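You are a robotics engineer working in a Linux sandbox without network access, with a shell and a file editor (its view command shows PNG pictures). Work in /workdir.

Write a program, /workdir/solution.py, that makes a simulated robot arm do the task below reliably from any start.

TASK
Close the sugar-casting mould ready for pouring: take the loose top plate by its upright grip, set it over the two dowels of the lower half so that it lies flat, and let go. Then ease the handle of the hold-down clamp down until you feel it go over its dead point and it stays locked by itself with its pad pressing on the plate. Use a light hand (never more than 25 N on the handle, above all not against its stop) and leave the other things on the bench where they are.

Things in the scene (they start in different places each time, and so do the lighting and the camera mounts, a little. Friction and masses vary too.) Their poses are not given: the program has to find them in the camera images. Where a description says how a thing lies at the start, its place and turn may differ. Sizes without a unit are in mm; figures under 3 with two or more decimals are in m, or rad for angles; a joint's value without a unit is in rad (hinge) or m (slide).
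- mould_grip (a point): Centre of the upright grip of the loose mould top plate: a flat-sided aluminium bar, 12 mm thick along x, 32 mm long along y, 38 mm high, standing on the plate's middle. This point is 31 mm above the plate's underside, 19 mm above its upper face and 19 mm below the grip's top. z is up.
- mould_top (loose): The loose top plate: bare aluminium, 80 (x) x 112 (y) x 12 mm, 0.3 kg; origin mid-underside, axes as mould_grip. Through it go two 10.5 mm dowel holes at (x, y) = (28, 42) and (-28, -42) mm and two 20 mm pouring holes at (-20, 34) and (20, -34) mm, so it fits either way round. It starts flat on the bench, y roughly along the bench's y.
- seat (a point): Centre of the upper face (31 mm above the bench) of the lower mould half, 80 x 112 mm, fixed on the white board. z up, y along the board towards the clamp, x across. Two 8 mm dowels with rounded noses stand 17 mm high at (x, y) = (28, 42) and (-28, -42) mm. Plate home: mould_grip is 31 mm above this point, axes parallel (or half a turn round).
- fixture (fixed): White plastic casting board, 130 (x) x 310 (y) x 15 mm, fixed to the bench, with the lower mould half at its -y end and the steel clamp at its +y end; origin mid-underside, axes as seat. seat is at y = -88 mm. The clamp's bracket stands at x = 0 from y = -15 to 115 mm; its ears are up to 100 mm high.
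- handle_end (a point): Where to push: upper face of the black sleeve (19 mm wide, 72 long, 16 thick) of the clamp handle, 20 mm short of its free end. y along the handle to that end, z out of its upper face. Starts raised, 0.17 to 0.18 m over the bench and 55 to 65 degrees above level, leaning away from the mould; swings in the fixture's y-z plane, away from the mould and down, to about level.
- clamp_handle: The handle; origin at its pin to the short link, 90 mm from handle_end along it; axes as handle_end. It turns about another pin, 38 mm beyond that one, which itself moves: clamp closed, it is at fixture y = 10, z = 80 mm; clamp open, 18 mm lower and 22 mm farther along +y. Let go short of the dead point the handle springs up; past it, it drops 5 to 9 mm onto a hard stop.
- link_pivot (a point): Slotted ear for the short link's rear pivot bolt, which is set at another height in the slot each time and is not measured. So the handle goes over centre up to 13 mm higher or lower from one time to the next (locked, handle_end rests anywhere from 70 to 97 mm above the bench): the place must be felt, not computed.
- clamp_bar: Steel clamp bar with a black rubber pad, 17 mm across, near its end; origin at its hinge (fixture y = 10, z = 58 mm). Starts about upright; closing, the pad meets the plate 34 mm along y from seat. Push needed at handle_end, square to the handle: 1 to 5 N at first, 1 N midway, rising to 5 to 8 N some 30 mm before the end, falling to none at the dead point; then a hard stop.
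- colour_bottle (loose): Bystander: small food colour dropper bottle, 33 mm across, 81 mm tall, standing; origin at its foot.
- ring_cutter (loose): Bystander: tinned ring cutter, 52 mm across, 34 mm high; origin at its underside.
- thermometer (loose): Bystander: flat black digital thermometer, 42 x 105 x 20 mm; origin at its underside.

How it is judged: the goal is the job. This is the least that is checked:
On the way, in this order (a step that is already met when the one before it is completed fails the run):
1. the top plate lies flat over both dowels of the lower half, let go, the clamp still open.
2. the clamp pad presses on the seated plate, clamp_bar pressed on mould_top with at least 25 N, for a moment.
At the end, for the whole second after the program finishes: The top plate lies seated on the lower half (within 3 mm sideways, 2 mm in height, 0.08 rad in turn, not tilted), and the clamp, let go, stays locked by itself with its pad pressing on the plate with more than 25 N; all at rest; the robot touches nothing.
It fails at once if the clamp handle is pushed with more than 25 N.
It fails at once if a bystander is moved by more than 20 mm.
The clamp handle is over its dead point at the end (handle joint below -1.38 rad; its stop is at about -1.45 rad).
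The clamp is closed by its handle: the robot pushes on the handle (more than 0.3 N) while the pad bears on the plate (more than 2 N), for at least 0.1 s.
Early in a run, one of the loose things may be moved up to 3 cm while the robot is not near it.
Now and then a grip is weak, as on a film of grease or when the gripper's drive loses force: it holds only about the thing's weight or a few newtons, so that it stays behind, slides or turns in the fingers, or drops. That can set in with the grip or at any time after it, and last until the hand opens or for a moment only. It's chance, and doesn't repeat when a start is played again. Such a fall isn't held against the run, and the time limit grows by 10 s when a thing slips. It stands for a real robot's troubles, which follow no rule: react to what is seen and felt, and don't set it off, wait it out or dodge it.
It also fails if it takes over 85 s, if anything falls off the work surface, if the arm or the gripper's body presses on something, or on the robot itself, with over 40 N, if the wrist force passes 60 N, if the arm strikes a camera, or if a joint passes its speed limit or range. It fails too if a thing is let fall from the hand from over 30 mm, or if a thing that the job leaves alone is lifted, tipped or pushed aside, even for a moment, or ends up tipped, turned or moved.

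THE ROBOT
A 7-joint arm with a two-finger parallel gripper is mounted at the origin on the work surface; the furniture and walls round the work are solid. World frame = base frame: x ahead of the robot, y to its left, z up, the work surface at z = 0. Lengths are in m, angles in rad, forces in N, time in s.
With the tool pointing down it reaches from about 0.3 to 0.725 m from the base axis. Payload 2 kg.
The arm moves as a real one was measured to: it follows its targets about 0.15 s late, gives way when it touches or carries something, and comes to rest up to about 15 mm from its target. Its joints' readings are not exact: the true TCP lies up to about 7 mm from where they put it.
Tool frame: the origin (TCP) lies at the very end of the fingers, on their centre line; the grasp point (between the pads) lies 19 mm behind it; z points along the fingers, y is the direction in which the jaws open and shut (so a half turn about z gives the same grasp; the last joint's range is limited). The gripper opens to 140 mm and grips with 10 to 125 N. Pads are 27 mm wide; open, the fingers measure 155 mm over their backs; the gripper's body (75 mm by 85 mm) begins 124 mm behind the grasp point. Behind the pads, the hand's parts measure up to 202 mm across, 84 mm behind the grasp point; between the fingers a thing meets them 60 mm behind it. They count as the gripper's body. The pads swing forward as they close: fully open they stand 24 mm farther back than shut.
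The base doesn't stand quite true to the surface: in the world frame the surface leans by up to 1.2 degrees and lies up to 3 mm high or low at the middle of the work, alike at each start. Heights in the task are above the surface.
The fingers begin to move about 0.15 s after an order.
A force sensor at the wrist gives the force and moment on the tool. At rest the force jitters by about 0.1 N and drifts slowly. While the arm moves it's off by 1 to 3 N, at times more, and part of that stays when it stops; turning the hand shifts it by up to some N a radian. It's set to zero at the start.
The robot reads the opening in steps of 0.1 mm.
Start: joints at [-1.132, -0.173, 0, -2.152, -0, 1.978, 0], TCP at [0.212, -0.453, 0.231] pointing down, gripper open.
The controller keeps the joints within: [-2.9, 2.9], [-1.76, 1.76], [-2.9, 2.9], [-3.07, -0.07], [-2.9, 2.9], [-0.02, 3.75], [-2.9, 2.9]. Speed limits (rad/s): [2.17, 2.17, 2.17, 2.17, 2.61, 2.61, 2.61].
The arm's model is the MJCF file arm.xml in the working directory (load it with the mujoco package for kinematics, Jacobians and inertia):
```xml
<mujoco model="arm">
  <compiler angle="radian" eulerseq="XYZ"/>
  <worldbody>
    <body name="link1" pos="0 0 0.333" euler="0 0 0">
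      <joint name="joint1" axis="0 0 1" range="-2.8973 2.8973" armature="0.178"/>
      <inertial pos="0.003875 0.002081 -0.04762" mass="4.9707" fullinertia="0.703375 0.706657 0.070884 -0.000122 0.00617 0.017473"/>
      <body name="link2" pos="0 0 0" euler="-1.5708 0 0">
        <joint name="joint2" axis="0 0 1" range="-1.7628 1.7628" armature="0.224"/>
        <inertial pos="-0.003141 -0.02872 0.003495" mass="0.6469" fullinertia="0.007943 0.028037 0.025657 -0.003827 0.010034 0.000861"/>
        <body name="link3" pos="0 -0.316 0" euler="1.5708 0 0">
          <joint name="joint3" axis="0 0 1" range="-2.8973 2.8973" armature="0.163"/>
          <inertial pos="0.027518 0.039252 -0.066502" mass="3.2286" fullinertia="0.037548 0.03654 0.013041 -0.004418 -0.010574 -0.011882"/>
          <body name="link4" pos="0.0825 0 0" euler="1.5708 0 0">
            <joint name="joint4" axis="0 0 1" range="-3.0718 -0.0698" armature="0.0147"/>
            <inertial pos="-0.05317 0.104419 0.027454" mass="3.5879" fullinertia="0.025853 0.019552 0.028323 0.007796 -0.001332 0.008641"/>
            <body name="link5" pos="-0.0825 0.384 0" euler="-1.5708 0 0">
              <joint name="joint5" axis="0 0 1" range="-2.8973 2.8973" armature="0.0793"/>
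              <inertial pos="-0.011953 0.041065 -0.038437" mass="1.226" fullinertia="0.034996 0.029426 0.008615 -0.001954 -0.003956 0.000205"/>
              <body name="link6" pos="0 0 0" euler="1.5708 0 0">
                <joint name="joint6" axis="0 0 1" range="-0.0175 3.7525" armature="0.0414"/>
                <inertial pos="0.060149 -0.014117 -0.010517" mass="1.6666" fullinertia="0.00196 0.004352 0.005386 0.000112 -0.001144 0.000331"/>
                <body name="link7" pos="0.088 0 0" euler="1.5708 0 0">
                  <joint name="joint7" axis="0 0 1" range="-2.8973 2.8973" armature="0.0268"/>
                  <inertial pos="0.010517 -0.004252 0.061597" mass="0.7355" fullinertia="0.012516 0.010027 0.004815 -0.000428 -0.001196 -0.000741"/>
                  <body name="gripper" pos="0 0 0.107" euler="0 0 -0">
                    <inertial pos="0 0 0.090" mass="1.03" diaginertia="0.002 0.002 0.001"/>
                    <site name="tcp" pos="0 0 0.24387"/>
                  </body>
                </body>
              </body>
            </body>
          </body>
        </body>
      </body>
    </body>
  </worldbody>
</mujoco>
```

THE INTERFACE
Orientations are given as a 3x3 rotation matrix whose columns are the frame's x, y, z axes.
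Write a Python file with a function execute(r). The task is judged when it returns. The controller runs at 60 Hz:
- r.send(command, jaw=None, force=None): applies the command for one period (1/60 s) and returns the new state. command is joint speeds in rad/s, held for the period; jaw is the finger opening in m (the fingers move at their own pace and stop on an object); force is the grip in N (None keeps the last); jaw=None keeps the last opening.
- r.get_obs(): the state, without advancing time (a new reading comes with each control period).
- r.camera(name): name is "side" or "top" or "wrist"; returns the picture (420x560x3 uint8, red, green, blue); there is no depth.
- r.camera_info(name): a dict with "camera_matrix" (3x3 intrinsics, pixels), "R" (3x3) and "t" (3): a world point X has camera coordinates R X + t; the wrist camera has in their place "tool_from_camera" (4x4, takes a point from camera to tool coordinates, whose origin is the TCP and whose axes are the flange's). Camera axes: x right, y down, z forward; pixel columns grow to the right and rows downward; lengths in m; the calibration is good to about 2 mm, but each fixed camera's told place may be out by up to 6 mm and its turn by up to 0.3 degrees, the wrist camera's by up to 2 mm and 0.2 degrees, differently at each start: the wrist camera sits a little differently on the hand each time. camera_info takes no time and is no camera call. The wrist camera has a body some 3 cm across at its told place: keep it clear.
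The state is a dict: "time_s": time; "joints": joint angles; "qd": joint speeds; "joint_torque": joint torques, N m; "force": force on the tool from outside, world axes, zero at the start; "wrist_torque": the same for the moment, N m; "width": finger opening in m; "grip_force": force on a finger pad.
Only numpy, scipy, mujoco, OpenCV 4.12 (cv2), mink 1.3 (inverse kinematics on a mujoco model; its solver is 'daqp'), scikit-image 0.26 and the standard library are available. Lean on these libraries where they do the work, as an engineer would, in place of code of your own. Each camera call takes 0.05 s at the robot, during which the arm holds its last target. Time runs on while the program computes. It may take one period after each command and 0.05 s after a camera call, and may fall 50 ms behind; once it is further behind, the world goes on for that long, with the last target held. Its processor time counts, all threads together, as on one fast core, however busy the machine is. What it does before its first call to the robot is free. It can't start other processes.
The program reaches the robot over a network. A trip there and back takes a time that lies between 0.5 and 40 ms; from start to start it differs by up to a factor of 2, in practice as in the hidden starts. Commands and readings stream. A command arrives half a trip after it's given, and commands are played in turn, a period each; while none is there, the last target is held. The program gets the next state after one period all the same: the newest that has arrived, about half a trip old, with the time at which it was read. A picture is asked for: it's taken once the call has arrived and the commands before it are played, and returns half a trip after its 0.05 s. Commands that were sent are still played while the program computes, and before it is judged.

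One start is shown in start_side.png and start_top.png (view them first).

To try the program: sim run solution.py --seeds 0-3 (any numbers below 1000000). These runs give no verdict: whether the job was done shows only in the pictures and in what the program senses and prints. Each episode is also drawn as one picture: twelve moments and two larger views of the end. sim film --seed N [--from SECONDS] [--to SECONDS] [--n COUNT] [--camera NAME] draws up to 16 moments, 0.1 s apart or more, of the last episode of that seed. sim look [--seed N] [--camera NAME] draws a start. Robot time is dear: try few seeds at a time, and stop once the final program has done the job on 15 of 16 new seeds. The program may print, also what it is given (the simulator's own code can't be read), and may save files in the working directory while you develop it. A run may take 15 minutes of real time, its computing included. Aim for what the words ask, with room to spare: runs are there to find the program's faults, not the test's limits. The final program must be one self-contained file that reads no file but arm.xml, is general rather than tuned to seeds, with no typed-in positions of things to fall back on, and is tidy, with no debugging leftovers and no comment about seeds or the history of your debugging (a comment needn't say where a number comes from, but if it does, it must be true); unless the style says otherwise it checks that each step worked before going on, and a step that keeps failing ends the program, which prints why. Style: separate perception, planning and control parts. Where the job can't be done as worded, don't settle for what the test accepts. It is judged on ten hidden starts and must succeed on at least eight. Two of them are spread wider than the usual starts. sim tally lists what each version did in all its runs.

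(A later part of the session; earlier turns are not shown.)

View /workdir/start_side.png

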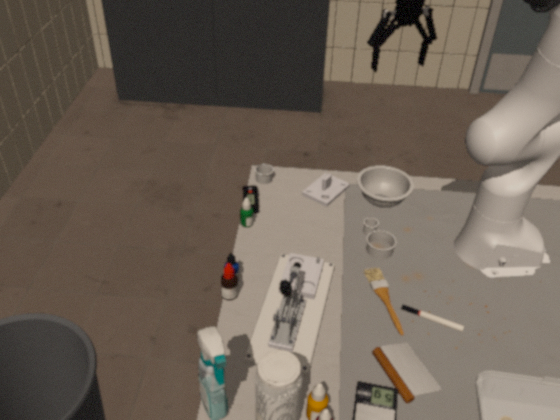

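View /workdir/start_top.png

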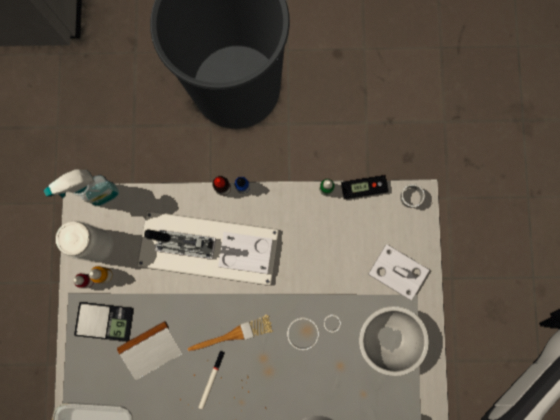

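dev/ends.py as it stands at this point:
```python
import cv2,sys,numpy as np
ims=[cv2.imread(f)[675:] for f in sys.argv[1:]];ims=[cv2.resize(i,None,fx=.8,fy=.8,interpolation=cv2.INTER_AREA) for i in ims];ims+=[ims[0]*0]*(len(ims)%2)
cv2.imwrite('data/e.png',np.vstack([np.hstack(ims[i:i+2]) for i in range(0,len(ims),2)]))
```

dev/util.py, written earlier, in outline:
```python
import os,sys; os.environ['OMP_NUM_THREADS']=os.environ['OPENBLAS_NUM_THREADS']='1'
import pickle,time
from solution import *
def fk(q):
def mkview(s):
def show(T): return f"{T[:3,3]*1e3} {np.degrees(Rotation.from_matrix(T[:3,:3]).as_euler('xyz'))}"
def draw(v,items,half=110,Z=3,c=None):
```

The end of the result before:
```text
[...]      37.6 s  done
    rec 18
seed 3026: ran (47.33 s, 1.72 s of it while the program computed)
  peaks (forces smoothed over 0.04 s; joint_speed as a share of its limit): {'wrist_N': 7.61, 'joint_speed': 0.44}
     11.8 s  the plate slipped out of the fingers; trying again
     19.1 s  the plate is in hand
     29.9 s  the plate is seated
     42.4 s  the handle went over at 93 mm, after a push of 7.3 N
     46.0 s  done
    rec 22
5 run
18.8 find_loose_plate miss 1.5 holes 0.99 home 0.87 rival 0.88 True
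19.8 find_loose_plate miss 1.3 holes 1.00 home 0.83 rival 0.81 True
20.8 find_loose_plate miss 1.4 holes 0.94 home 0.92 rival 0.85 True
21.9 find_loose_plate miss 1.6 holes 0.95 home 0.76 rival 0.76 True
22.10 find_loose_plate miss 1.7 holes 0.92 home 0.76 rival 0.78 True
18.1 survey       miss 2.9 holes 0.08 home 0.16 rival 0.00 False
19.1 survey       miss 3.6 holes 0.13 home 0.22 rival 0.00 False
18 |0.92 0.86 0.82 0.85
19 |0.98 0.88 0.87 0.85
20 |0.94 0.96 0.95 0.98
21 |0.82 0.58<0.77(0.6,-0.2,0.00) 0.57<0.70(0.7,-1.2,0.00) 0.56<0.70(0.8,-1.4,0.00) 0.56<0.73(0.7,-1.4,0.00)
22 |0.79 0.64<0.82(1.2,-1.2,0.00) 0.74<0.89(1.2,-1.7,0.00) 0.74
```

```bash
cd /workdir; awk 'length>110' solution.py; python - <<'E'
import ast,re
s=open('solution.py').read();t=ast.parse(s)
names={n.name for n in ast.walk(t) if isinstance(n,(ast.FunctionDef,ast.ClassDef))}|set(re.findall(r'\b[A-Z][A-Z_]{2,}\b',s))
print([n for n in names if len(re.findall(r'\b'+n+r'\b',s))<2], len(s.splitlines()))
E
sim run solution.py --seeds 4000-4007 | grep -v 'drawn\|printed\|stays down\|board found'
```

```bash
cd /workdir; sim run solution.py --seeds 4008-4015 | grep -v 'drawn\|printed\|stays down\|board found'; python dev/ends.py pics/film_*_400[0-7].png; cp data/e.png data/e1.png; python dev/ends.py pics/film_*_400[89].png pics/film_*_401?.png
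```

View /workdir/data/e1.png

View /workdir/data/e.png

```text
['MORPH_OPEN', 'FILLED', 'execute', '__add__', 'TCP', 'WARP_INVERSE_MAP'] 991
seed 4000: ran (38.78 s, 1.38 s of it while the program computed)
  peaks (forces smoothed over 0.04 s; joint_speed as a share of its limit): {'wrist_N': 7.13, 'joint_speed': 0.44}
     12.7 s  the plate is in hand
     22.1 s  the plate is seated
     34.1 s  the handle went over at 99 mm, after a push of 6.8 N
     37.5 s  done: the mould is closed and the clamp is locked
seed 4001: ran (39.83 s, 1.02 s of it while the program computed)
  peaks (forces smoothed over 0.04 s; joint_speed as a share of its limit): {'wrist_N': 7.03, 'joint_speed': 0.46}
     13.3 s  the plate is in hand
     23.0 s  the plate is seated
     35.0 s  the handle went over at 97 mm, after a push of 6.7 N
     38.5 s  done: the mould is closed and the clamp is locked
seed 4002: ran (39.01 s, 1.0 s of it while the program computed)
  peaks (forces smoothed over 0.04 s; joint_speed as a share of its limit): {'wrist_N': 7.32, 'joint_speed': 0.44}
     12.1 s  the plate is in hand
     21.7 s  the plate is seated
     34.1 s  the handle went over at 93 mm, after a push of 7.0 N
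     37.7 s  done: the mould is closed and the clamp is locked
seed 4003: ran (38.07 s, 2.19 s of it while the program computed)
  peaks (forces smoothed over 0.04 s; joint_speed as a share of its limit): {'wrist_N': 7.01, 'joint_speed': 0.4}
     11.7 s  the plate is in hand
     20.6 s  the plate is seated
     33.4 s  the handle went over at 101 mm, after a push of 6.2 N
     36.8 s  done: the mould is closed and the clamp is locked
seed 4004: ran (39.39 s, 0.85 s of it while the program computed)
  peaks (forces smoothed over 0.04 s; joint_speed as a share of its limit): {'wrist_N': 7.37, 'joint_speed': 0.43}
     12.5 s  the plate is in hand
     22.1 s  the plate is seated
     34.4 s  the handle went over at 95 mm, after a push of 7.2 N
     38.1 s  done: the mould is closed and the clamp is locked
seed 4005: ran (37.08 s, 0.74 s of it while the program computed)
  peaks (forces smoothed over 0.04 s; joint_speed as a share of its limit): {'wrist_N': 7.82, 'joint_speed': 0.44}
     10.9 s  the plate is in hand
     20.5 s  the plate is seated
     32.4 s  the handle went over at 101 mm, after a push of 6.5 N
     35.8 s  done: the mould is closed and the clamp is locked
seed 4006: ran (38.44 s, 1.0 s of it while the program computed)
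  peaks (forces smoothed over 0.04 s; joint_speed as a share of its limit): {'wrist_N': 7.06, 'joint_speed': 0.44}
     12.1 s  the plate is in hand
     21.7 s  the plate is seated
     33.6 s  the handle went over at 99 mm, after a push of 7.0 N
     37.1 s  done: the mould is closed and the clamp is locked
seed 4007: ran (39.46 s, 1.05 s of it while the program computed)
  peaks (forces smoothed over 0.04 s; joint_speed as a share of its limit): {'wrist_N': 7.04, 'joint_speed': 0.43}
     12.8 s  the plate is in hand
     22.4 s  the plate is seated
     34.6 s  the handle went over at 97 mm, after a push of 7.0 N
     38.2 s  done: the mould is closed and the clamp is locked
8 run
```

```text
seed 4008: ran (40.08 s, 1.12 s of it while the program computed)
  peaks (forces smoothed over 0.04 s; joint_speed as a share of its limit): {'wrist_N': 7.35, 'joint_speed': 0.45}
     12.9 s  the plate is in hand
     22.9 s  the plate is seated
     35.2 s  the handle went over at 96 mm, after a push of 7.1 N
     38.8 s  done: the mould is closed and the clamp is locked
seed 4009: ran (40.57 s, 1.15 s of it while the program computed)
  peaks (forces smoothed over 0.04 s; joint_speed as a share of its limit): {'wrist_N': 5.94, 'joint_speed': 0.43}
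     12.5 s  the plate is in hand
     21.9 s  the plate is seated
     35.1 s  the handle went over at 82 mm, after a push of 6.0 N
     39.3 s  done: the mould is closed and the clamp is locked
seed 4010: ran (40.98 s, 0.9 s of it while the program computed)
  peaks (forces smoothed over 0.04 s; joint_speed as a share of its limit): {'wrist_N': 7.58, 'joint_speed': 0.45}
     12.6 s  the plate is in hand
     23.2 s  the plate is seated
     35.9 s  the handle went over at 91 mm, after a push of 7.4 N
     39.7 s  done: the mould is closed and the clamp is locked
seed 4011: ran (38.9 s, 1.42 s of it while the program computed)
  peaks (forces smoothed over 0.04 s; joint_speed as a share of its limit): {'wrist_N': 7.53, 'joint_speed': 0.43}
     11.7 s  the plate is in hand
     21.8 s  the plate is seated
     34.0 s  the handle went over at 95 mm, after a push of 7.4 N
     37.6 s  done: the mould is closed and the clamp is locked
seed 4012: ran (41.33 s, 2.02 s of it while the program computed)
  peaks (forces smoothed over 0.04 s; joint_speed as a share of its limit): {'wrist_N': 6.15, 'joint_speed': 0.43}
     12.4 s  the plate is in hand
     21.9 s  the plate is seated
     36.0 s  the handle went over at 84 mm, after a push of 6.1 N
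     40.0 s  done: the mould is closed and the clamp is locked
seed 4013: ran (37.61 s, 0.95 s of it while the program computed)
  peaks (forces smoothed over 0.04 s; joint_speed as a share of its limit): {'wrist_N': 7.28, 'joint_speed': 0.43}
     11.6 s  the plate is in hand
     20.8 s  the plate is seated
     32.8 s  the handle went over at 98 mm, after a push of 6.9 N
     36.3 s  done: the mould is closed and the clamp is locked
seed 4014: ran (39.13 s, 1.06 s of it while the program computed)
  peaks (forces smoothed over 0.04 s; joint_speed as a share of its limit): {'wrist_N': 7.08, 'joint_speed': 0.45}
     13.1 s  the plate is in hand
     22.7 s  the plate is seated
     34.4 s  the handle went over at 102 mm, after a push of 6.2 N
     37.8 s  done: the mould is closed and the clamp is locked
seed 4015: ran (39.43 s, 1.12 s of it while the program computed)
  peaks (forces smoothed over 0.04 s; joint_speed as a share of its limit): {'wrist_N': 7.59, 'joint_speed': 0.42}
     12.1 s  the plate is in hand
     21.4 s  the plate is seated
     34.2 s  the handle went over at 88 mm, after a push of 7.4 N
     38.1 s  done: the mould is closed and the clamp is locked
8 run
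```

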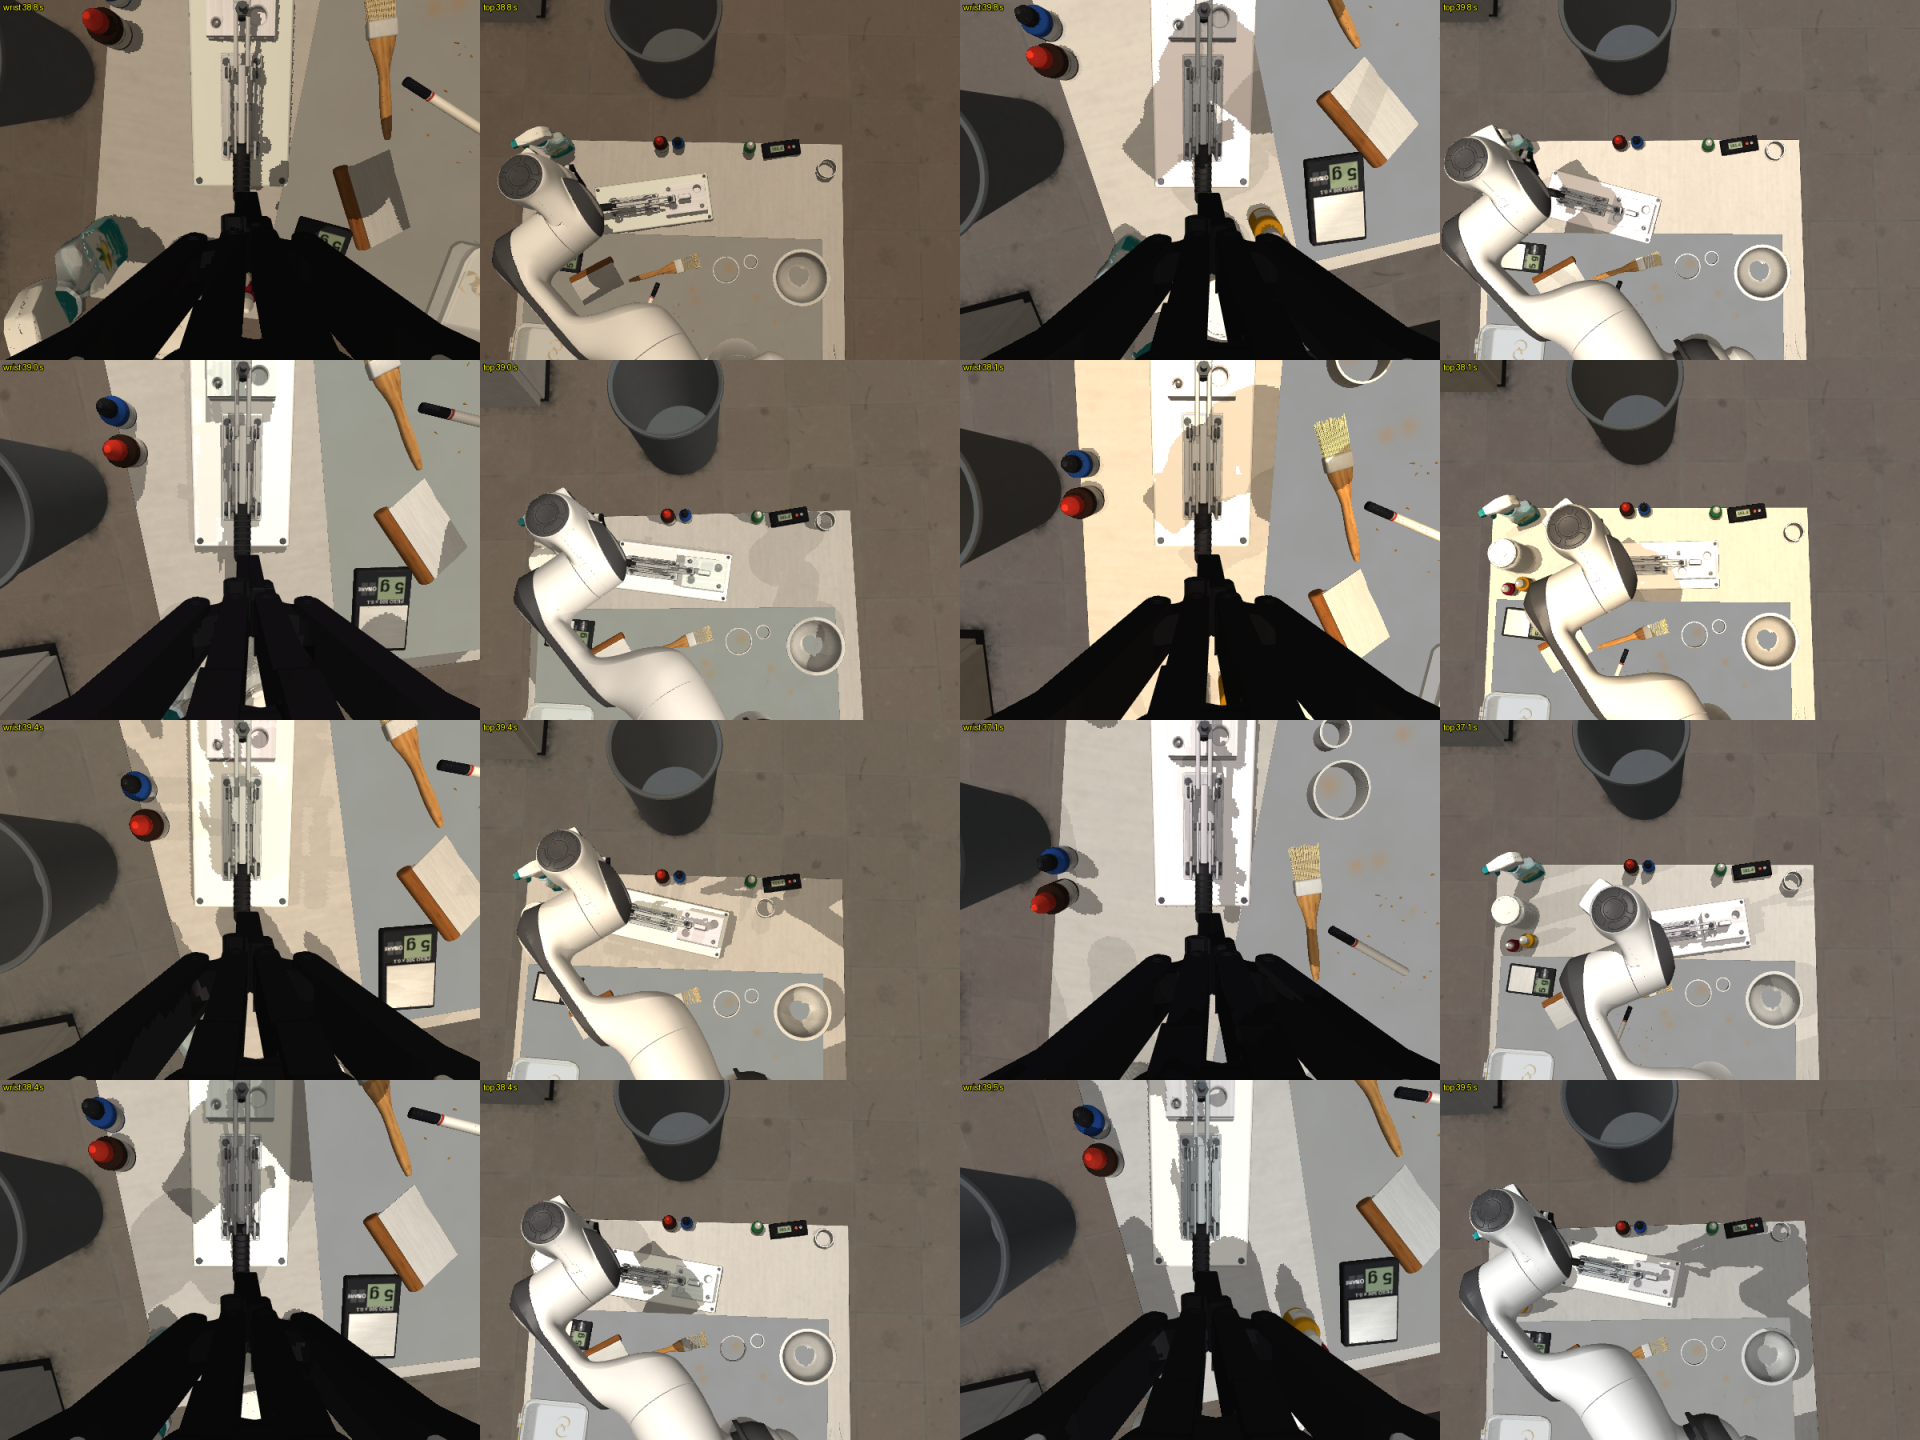

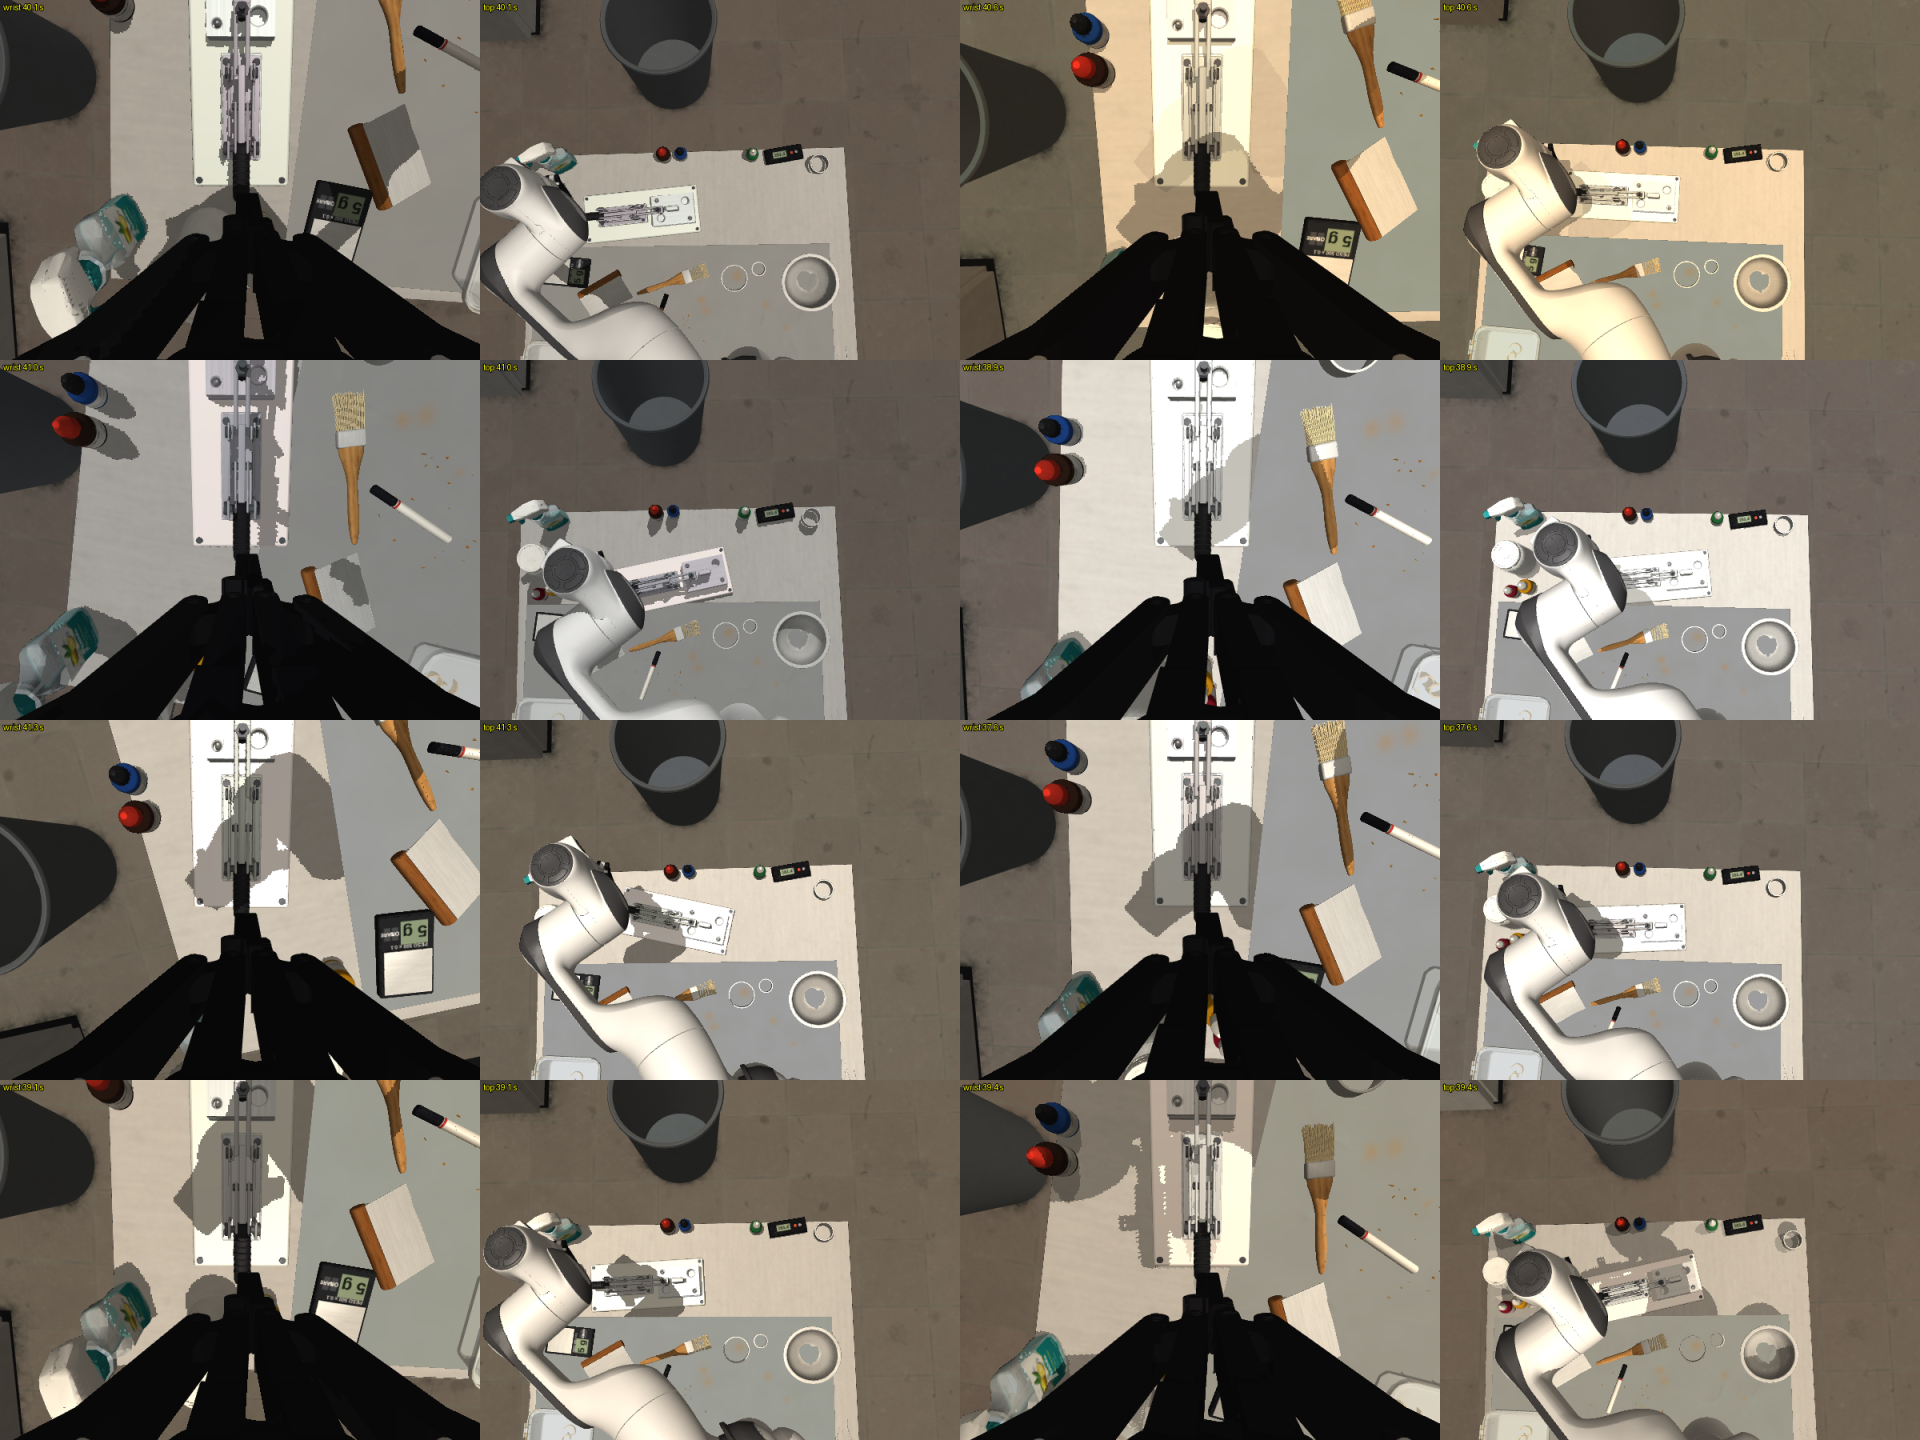

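```bash
cd /workdir; sim tally | tail -30; grep -n -i 'seed\|debug\|pickle\|open(' solution.py
```

```text
versions 1-6: 11 runs
version 7, dev/b.py: 1 runs, on seeds 5; peak wrist force 5 N, highest fall 65 mm, largest shift of a thing to be left alone 0 mm
version 8, dev/a.py: 1 runs, on seeds 7; peak wrist force 7 N, highest fall 0 mm, largest shift of a thing to be left alone 0 mm
version 9, dev/b.py: 1 runs, on seeds 106; peak wrist force 8 N, highest fall 40 mm, largest shift of a thing to be left alone 12 mm
version 10, dev/rec.py: 1 runs, on seeds 9; peak wrist force 6 N, highest fall 0 mm, largest shift of a thing to be left alone 0 mm
version 11, dev/rec.py: 2 runs, on seeds 8,104; peak wrist force 7 N, highest fall 0 mm, largest shift of a thing to be left alone 0 mm
version 12, solution.py: 8 runs, on seeds 1000-1007; peak wrist force 11 N, highest fall 0 mm, largest shift of a thing to be left alone 0 mm
version 13, dev/rec.py: 1 runs, on seeds 1003; peak wrist force 11 N, highest fall 0 mm, largest shift of a thing to be left alone 0 mm
version 14, dev/rec.py: 1 runs, on seeds 1003; peak wrist force 8 N, highest fall 51 mm, largest shift of a thing to be left alone 0 mm
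version 15, solution.py: 16 runs, on seeds 2000-2015; peak wrist force 8 N, highest fall 1 mm, largest shift of a thing to be left alone 0 mm
version 16, dev/rec.py: 2 runs, on seeds 2002,2005; peak wrist force 7 N, highest fall 1 mm, largest shift of a thing to be left alone 0 mm
version 17, dev/rec.py: 5 runs, on seeds 2002,2005,3026,3063,3091; peak wrist force 8 N, highest fall 0 mm, largest shift of a thing to be left alone 0 mm
version 18, solution.py as it stands: 16 runs, on seeds 4000-4015; peak wrist force 8 N, highest fall 0 mm, largest shift of a thing to be left alone 0 mm
594:        seed = q.copy()
595:        seed[0], seed[6] = np.arctan2(tool[1, 3], tool[0, 3]), np.clip(wrist_turn(tool), -2.7, 2.7)
596:        q = self.joints(tool, seed, 20)
```

```bash
cd /workdir; sim tally dev/b.py | tail; python - <<'E'
import sys;sys.path.insert(0,'dev')
from util import *
D=pickle.load(open('data/r_10.pkl','rb'));ims=[]
for s in D['shots'][1:13]:
    v=mkview(s);H=v.matrix@np.array([[0,.001,.3],[-.001,0,.12],[0,0,.015],[0,0,1]])
    im=cv2.warpPerspective(s['img'][...,::-1],H,(420,380),flags=cv2.INTER_LINEAR|cv2.WARP_INVERSE_MAP)[::-1].copy()
    ims.append(cv2.putText((255*(im/255)**.7).astype(np.uint8),f"{s['tag']} {s['obs']['time_s']:.1f}",(5,20),0,.6,(0,255,255),2))
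tile(ims,4)
E
```

View /workdir/data/m.png

View /workdir/pics/film_14_106.png

```text
version 9, dev/b.py as it stands: 1 runs, on seeds 106; peak wrist force 8 N, highest fall 40 mm, largest shift of a thing to be left alone 12 mm
version 10, dev/rec.py: 1 runs, on seeds 9; peak wrist force 6 N, highest fall 0 mm, largest shift of a thing to be left alone 0 mm
version 11, dev/rec.py: 2 runs, on seeds 8,104; peak wrist force 7 N, highest fall 0 mm, largest shift of a thing to be left alone 0 mm
version 12, solution.py: 8 runs, on seeds 1000-1007; peak wrist force 11 N, highest fall 0 mm, largest shift of a thing to be left alone 0 mm
version 13, dev/rec.py: 1 runs, on seeds 1003; peak wrist force 11 N, highest fall 0 mm, largest shift of a thing to be left alone 0 mm
version 14, dev/rec.py: 1 runs, on seeds 1003; peak wrist force 8 N, highest fall 51 mm, largest shift of a thing to be left alone 0 mm
version 15, solution.py: 16 runs, on seeds 2000-2015; peak wrist force 8 N, highest fall 1 mm, largest shift of a thing to be left alone 0 mm
version 16, dev/rec.py: 2 runs, on seeds 2002,2005; peak wrist force 7 N, highest fall 1 mm, largest shift of a thing to be left alone 0 mm
version 17, dev/rec.py: 5 runs, on seeds 2002,2005,3026,3063,3091; peak wrist force 8 N, highest fall 0 mm, largest shift of a thing to be left alone 0 mm
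version 18, solution.py: 16 runs, on seeds 4000-4015; peak wrist force 8 N, highest fall 0 mm, largest shift of a thing to be left alone 0 mm
```

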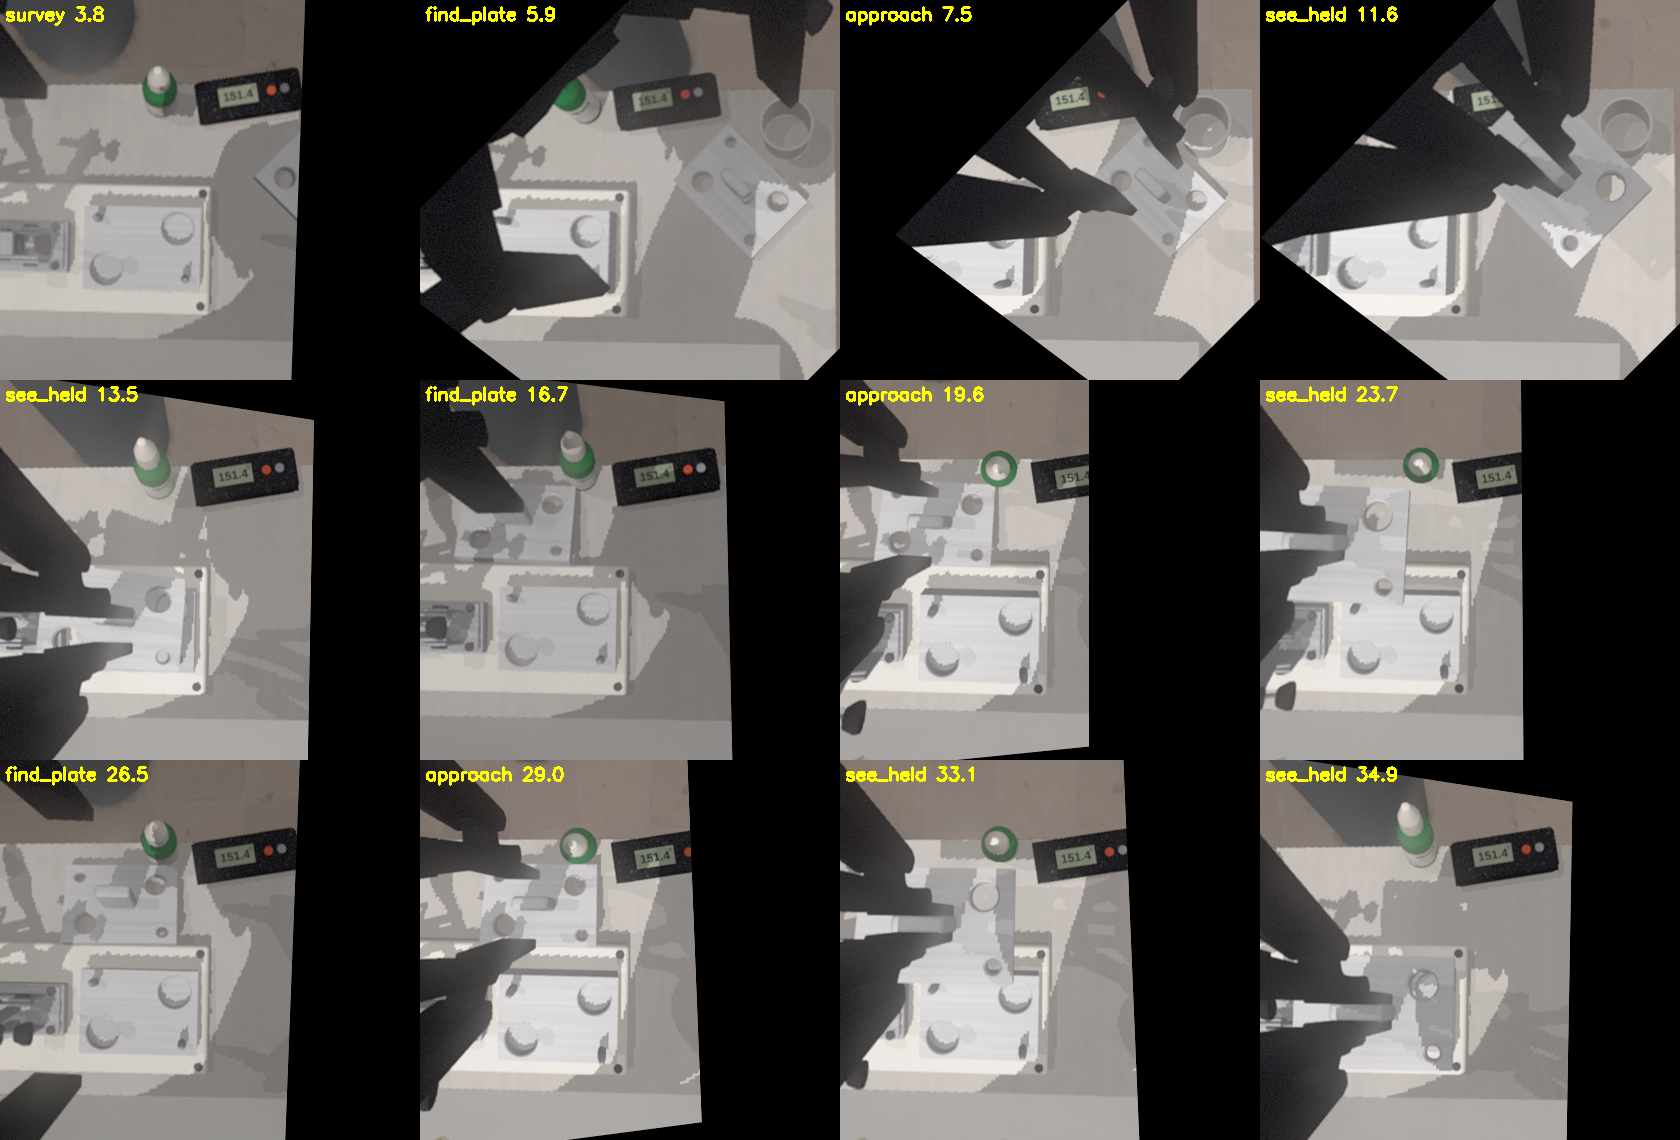

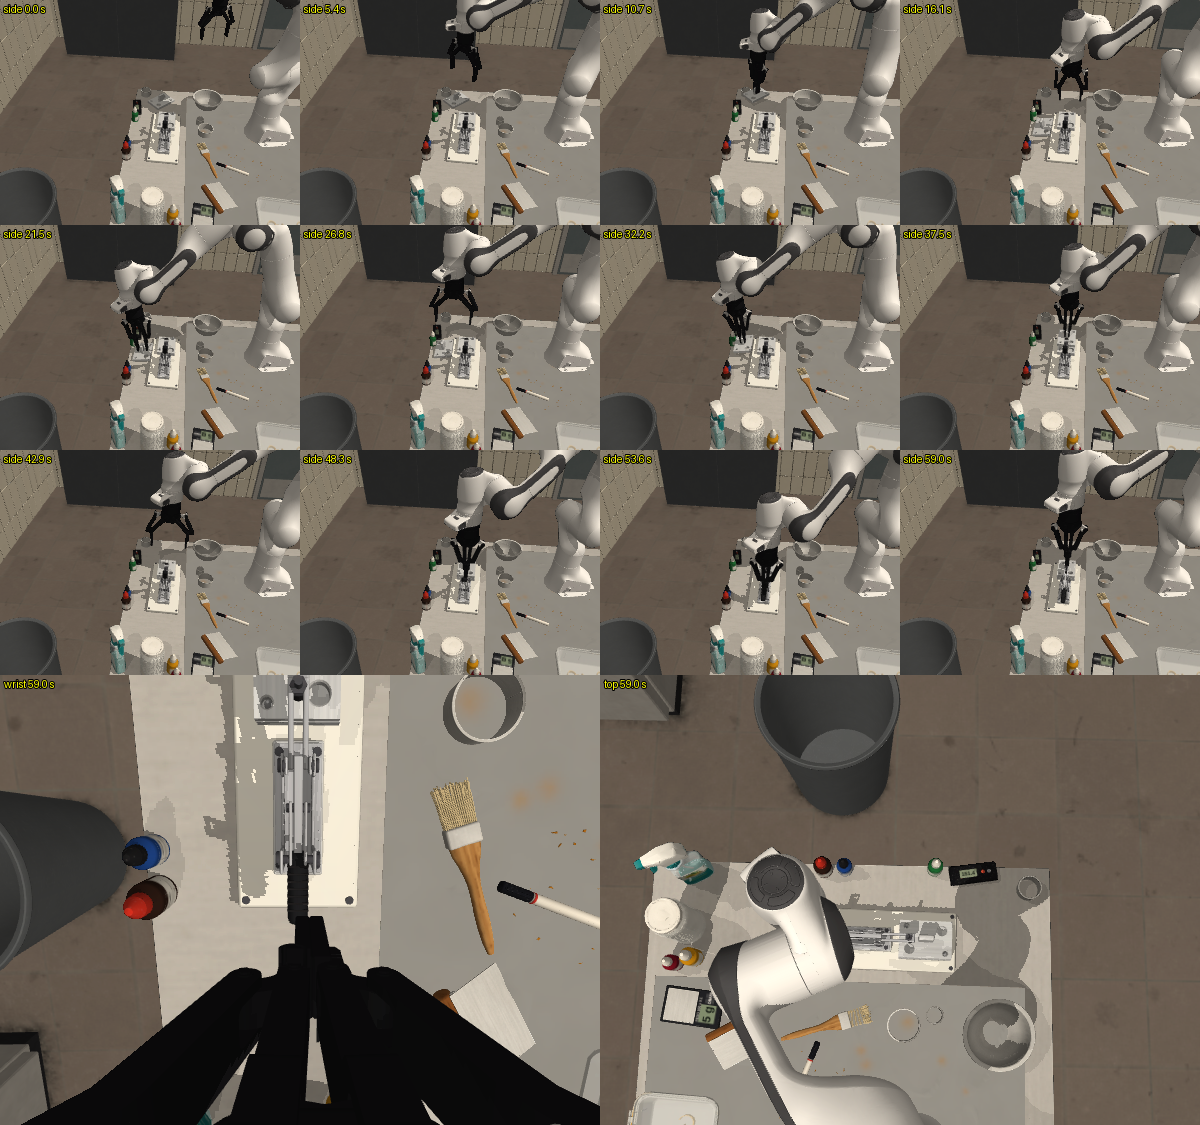

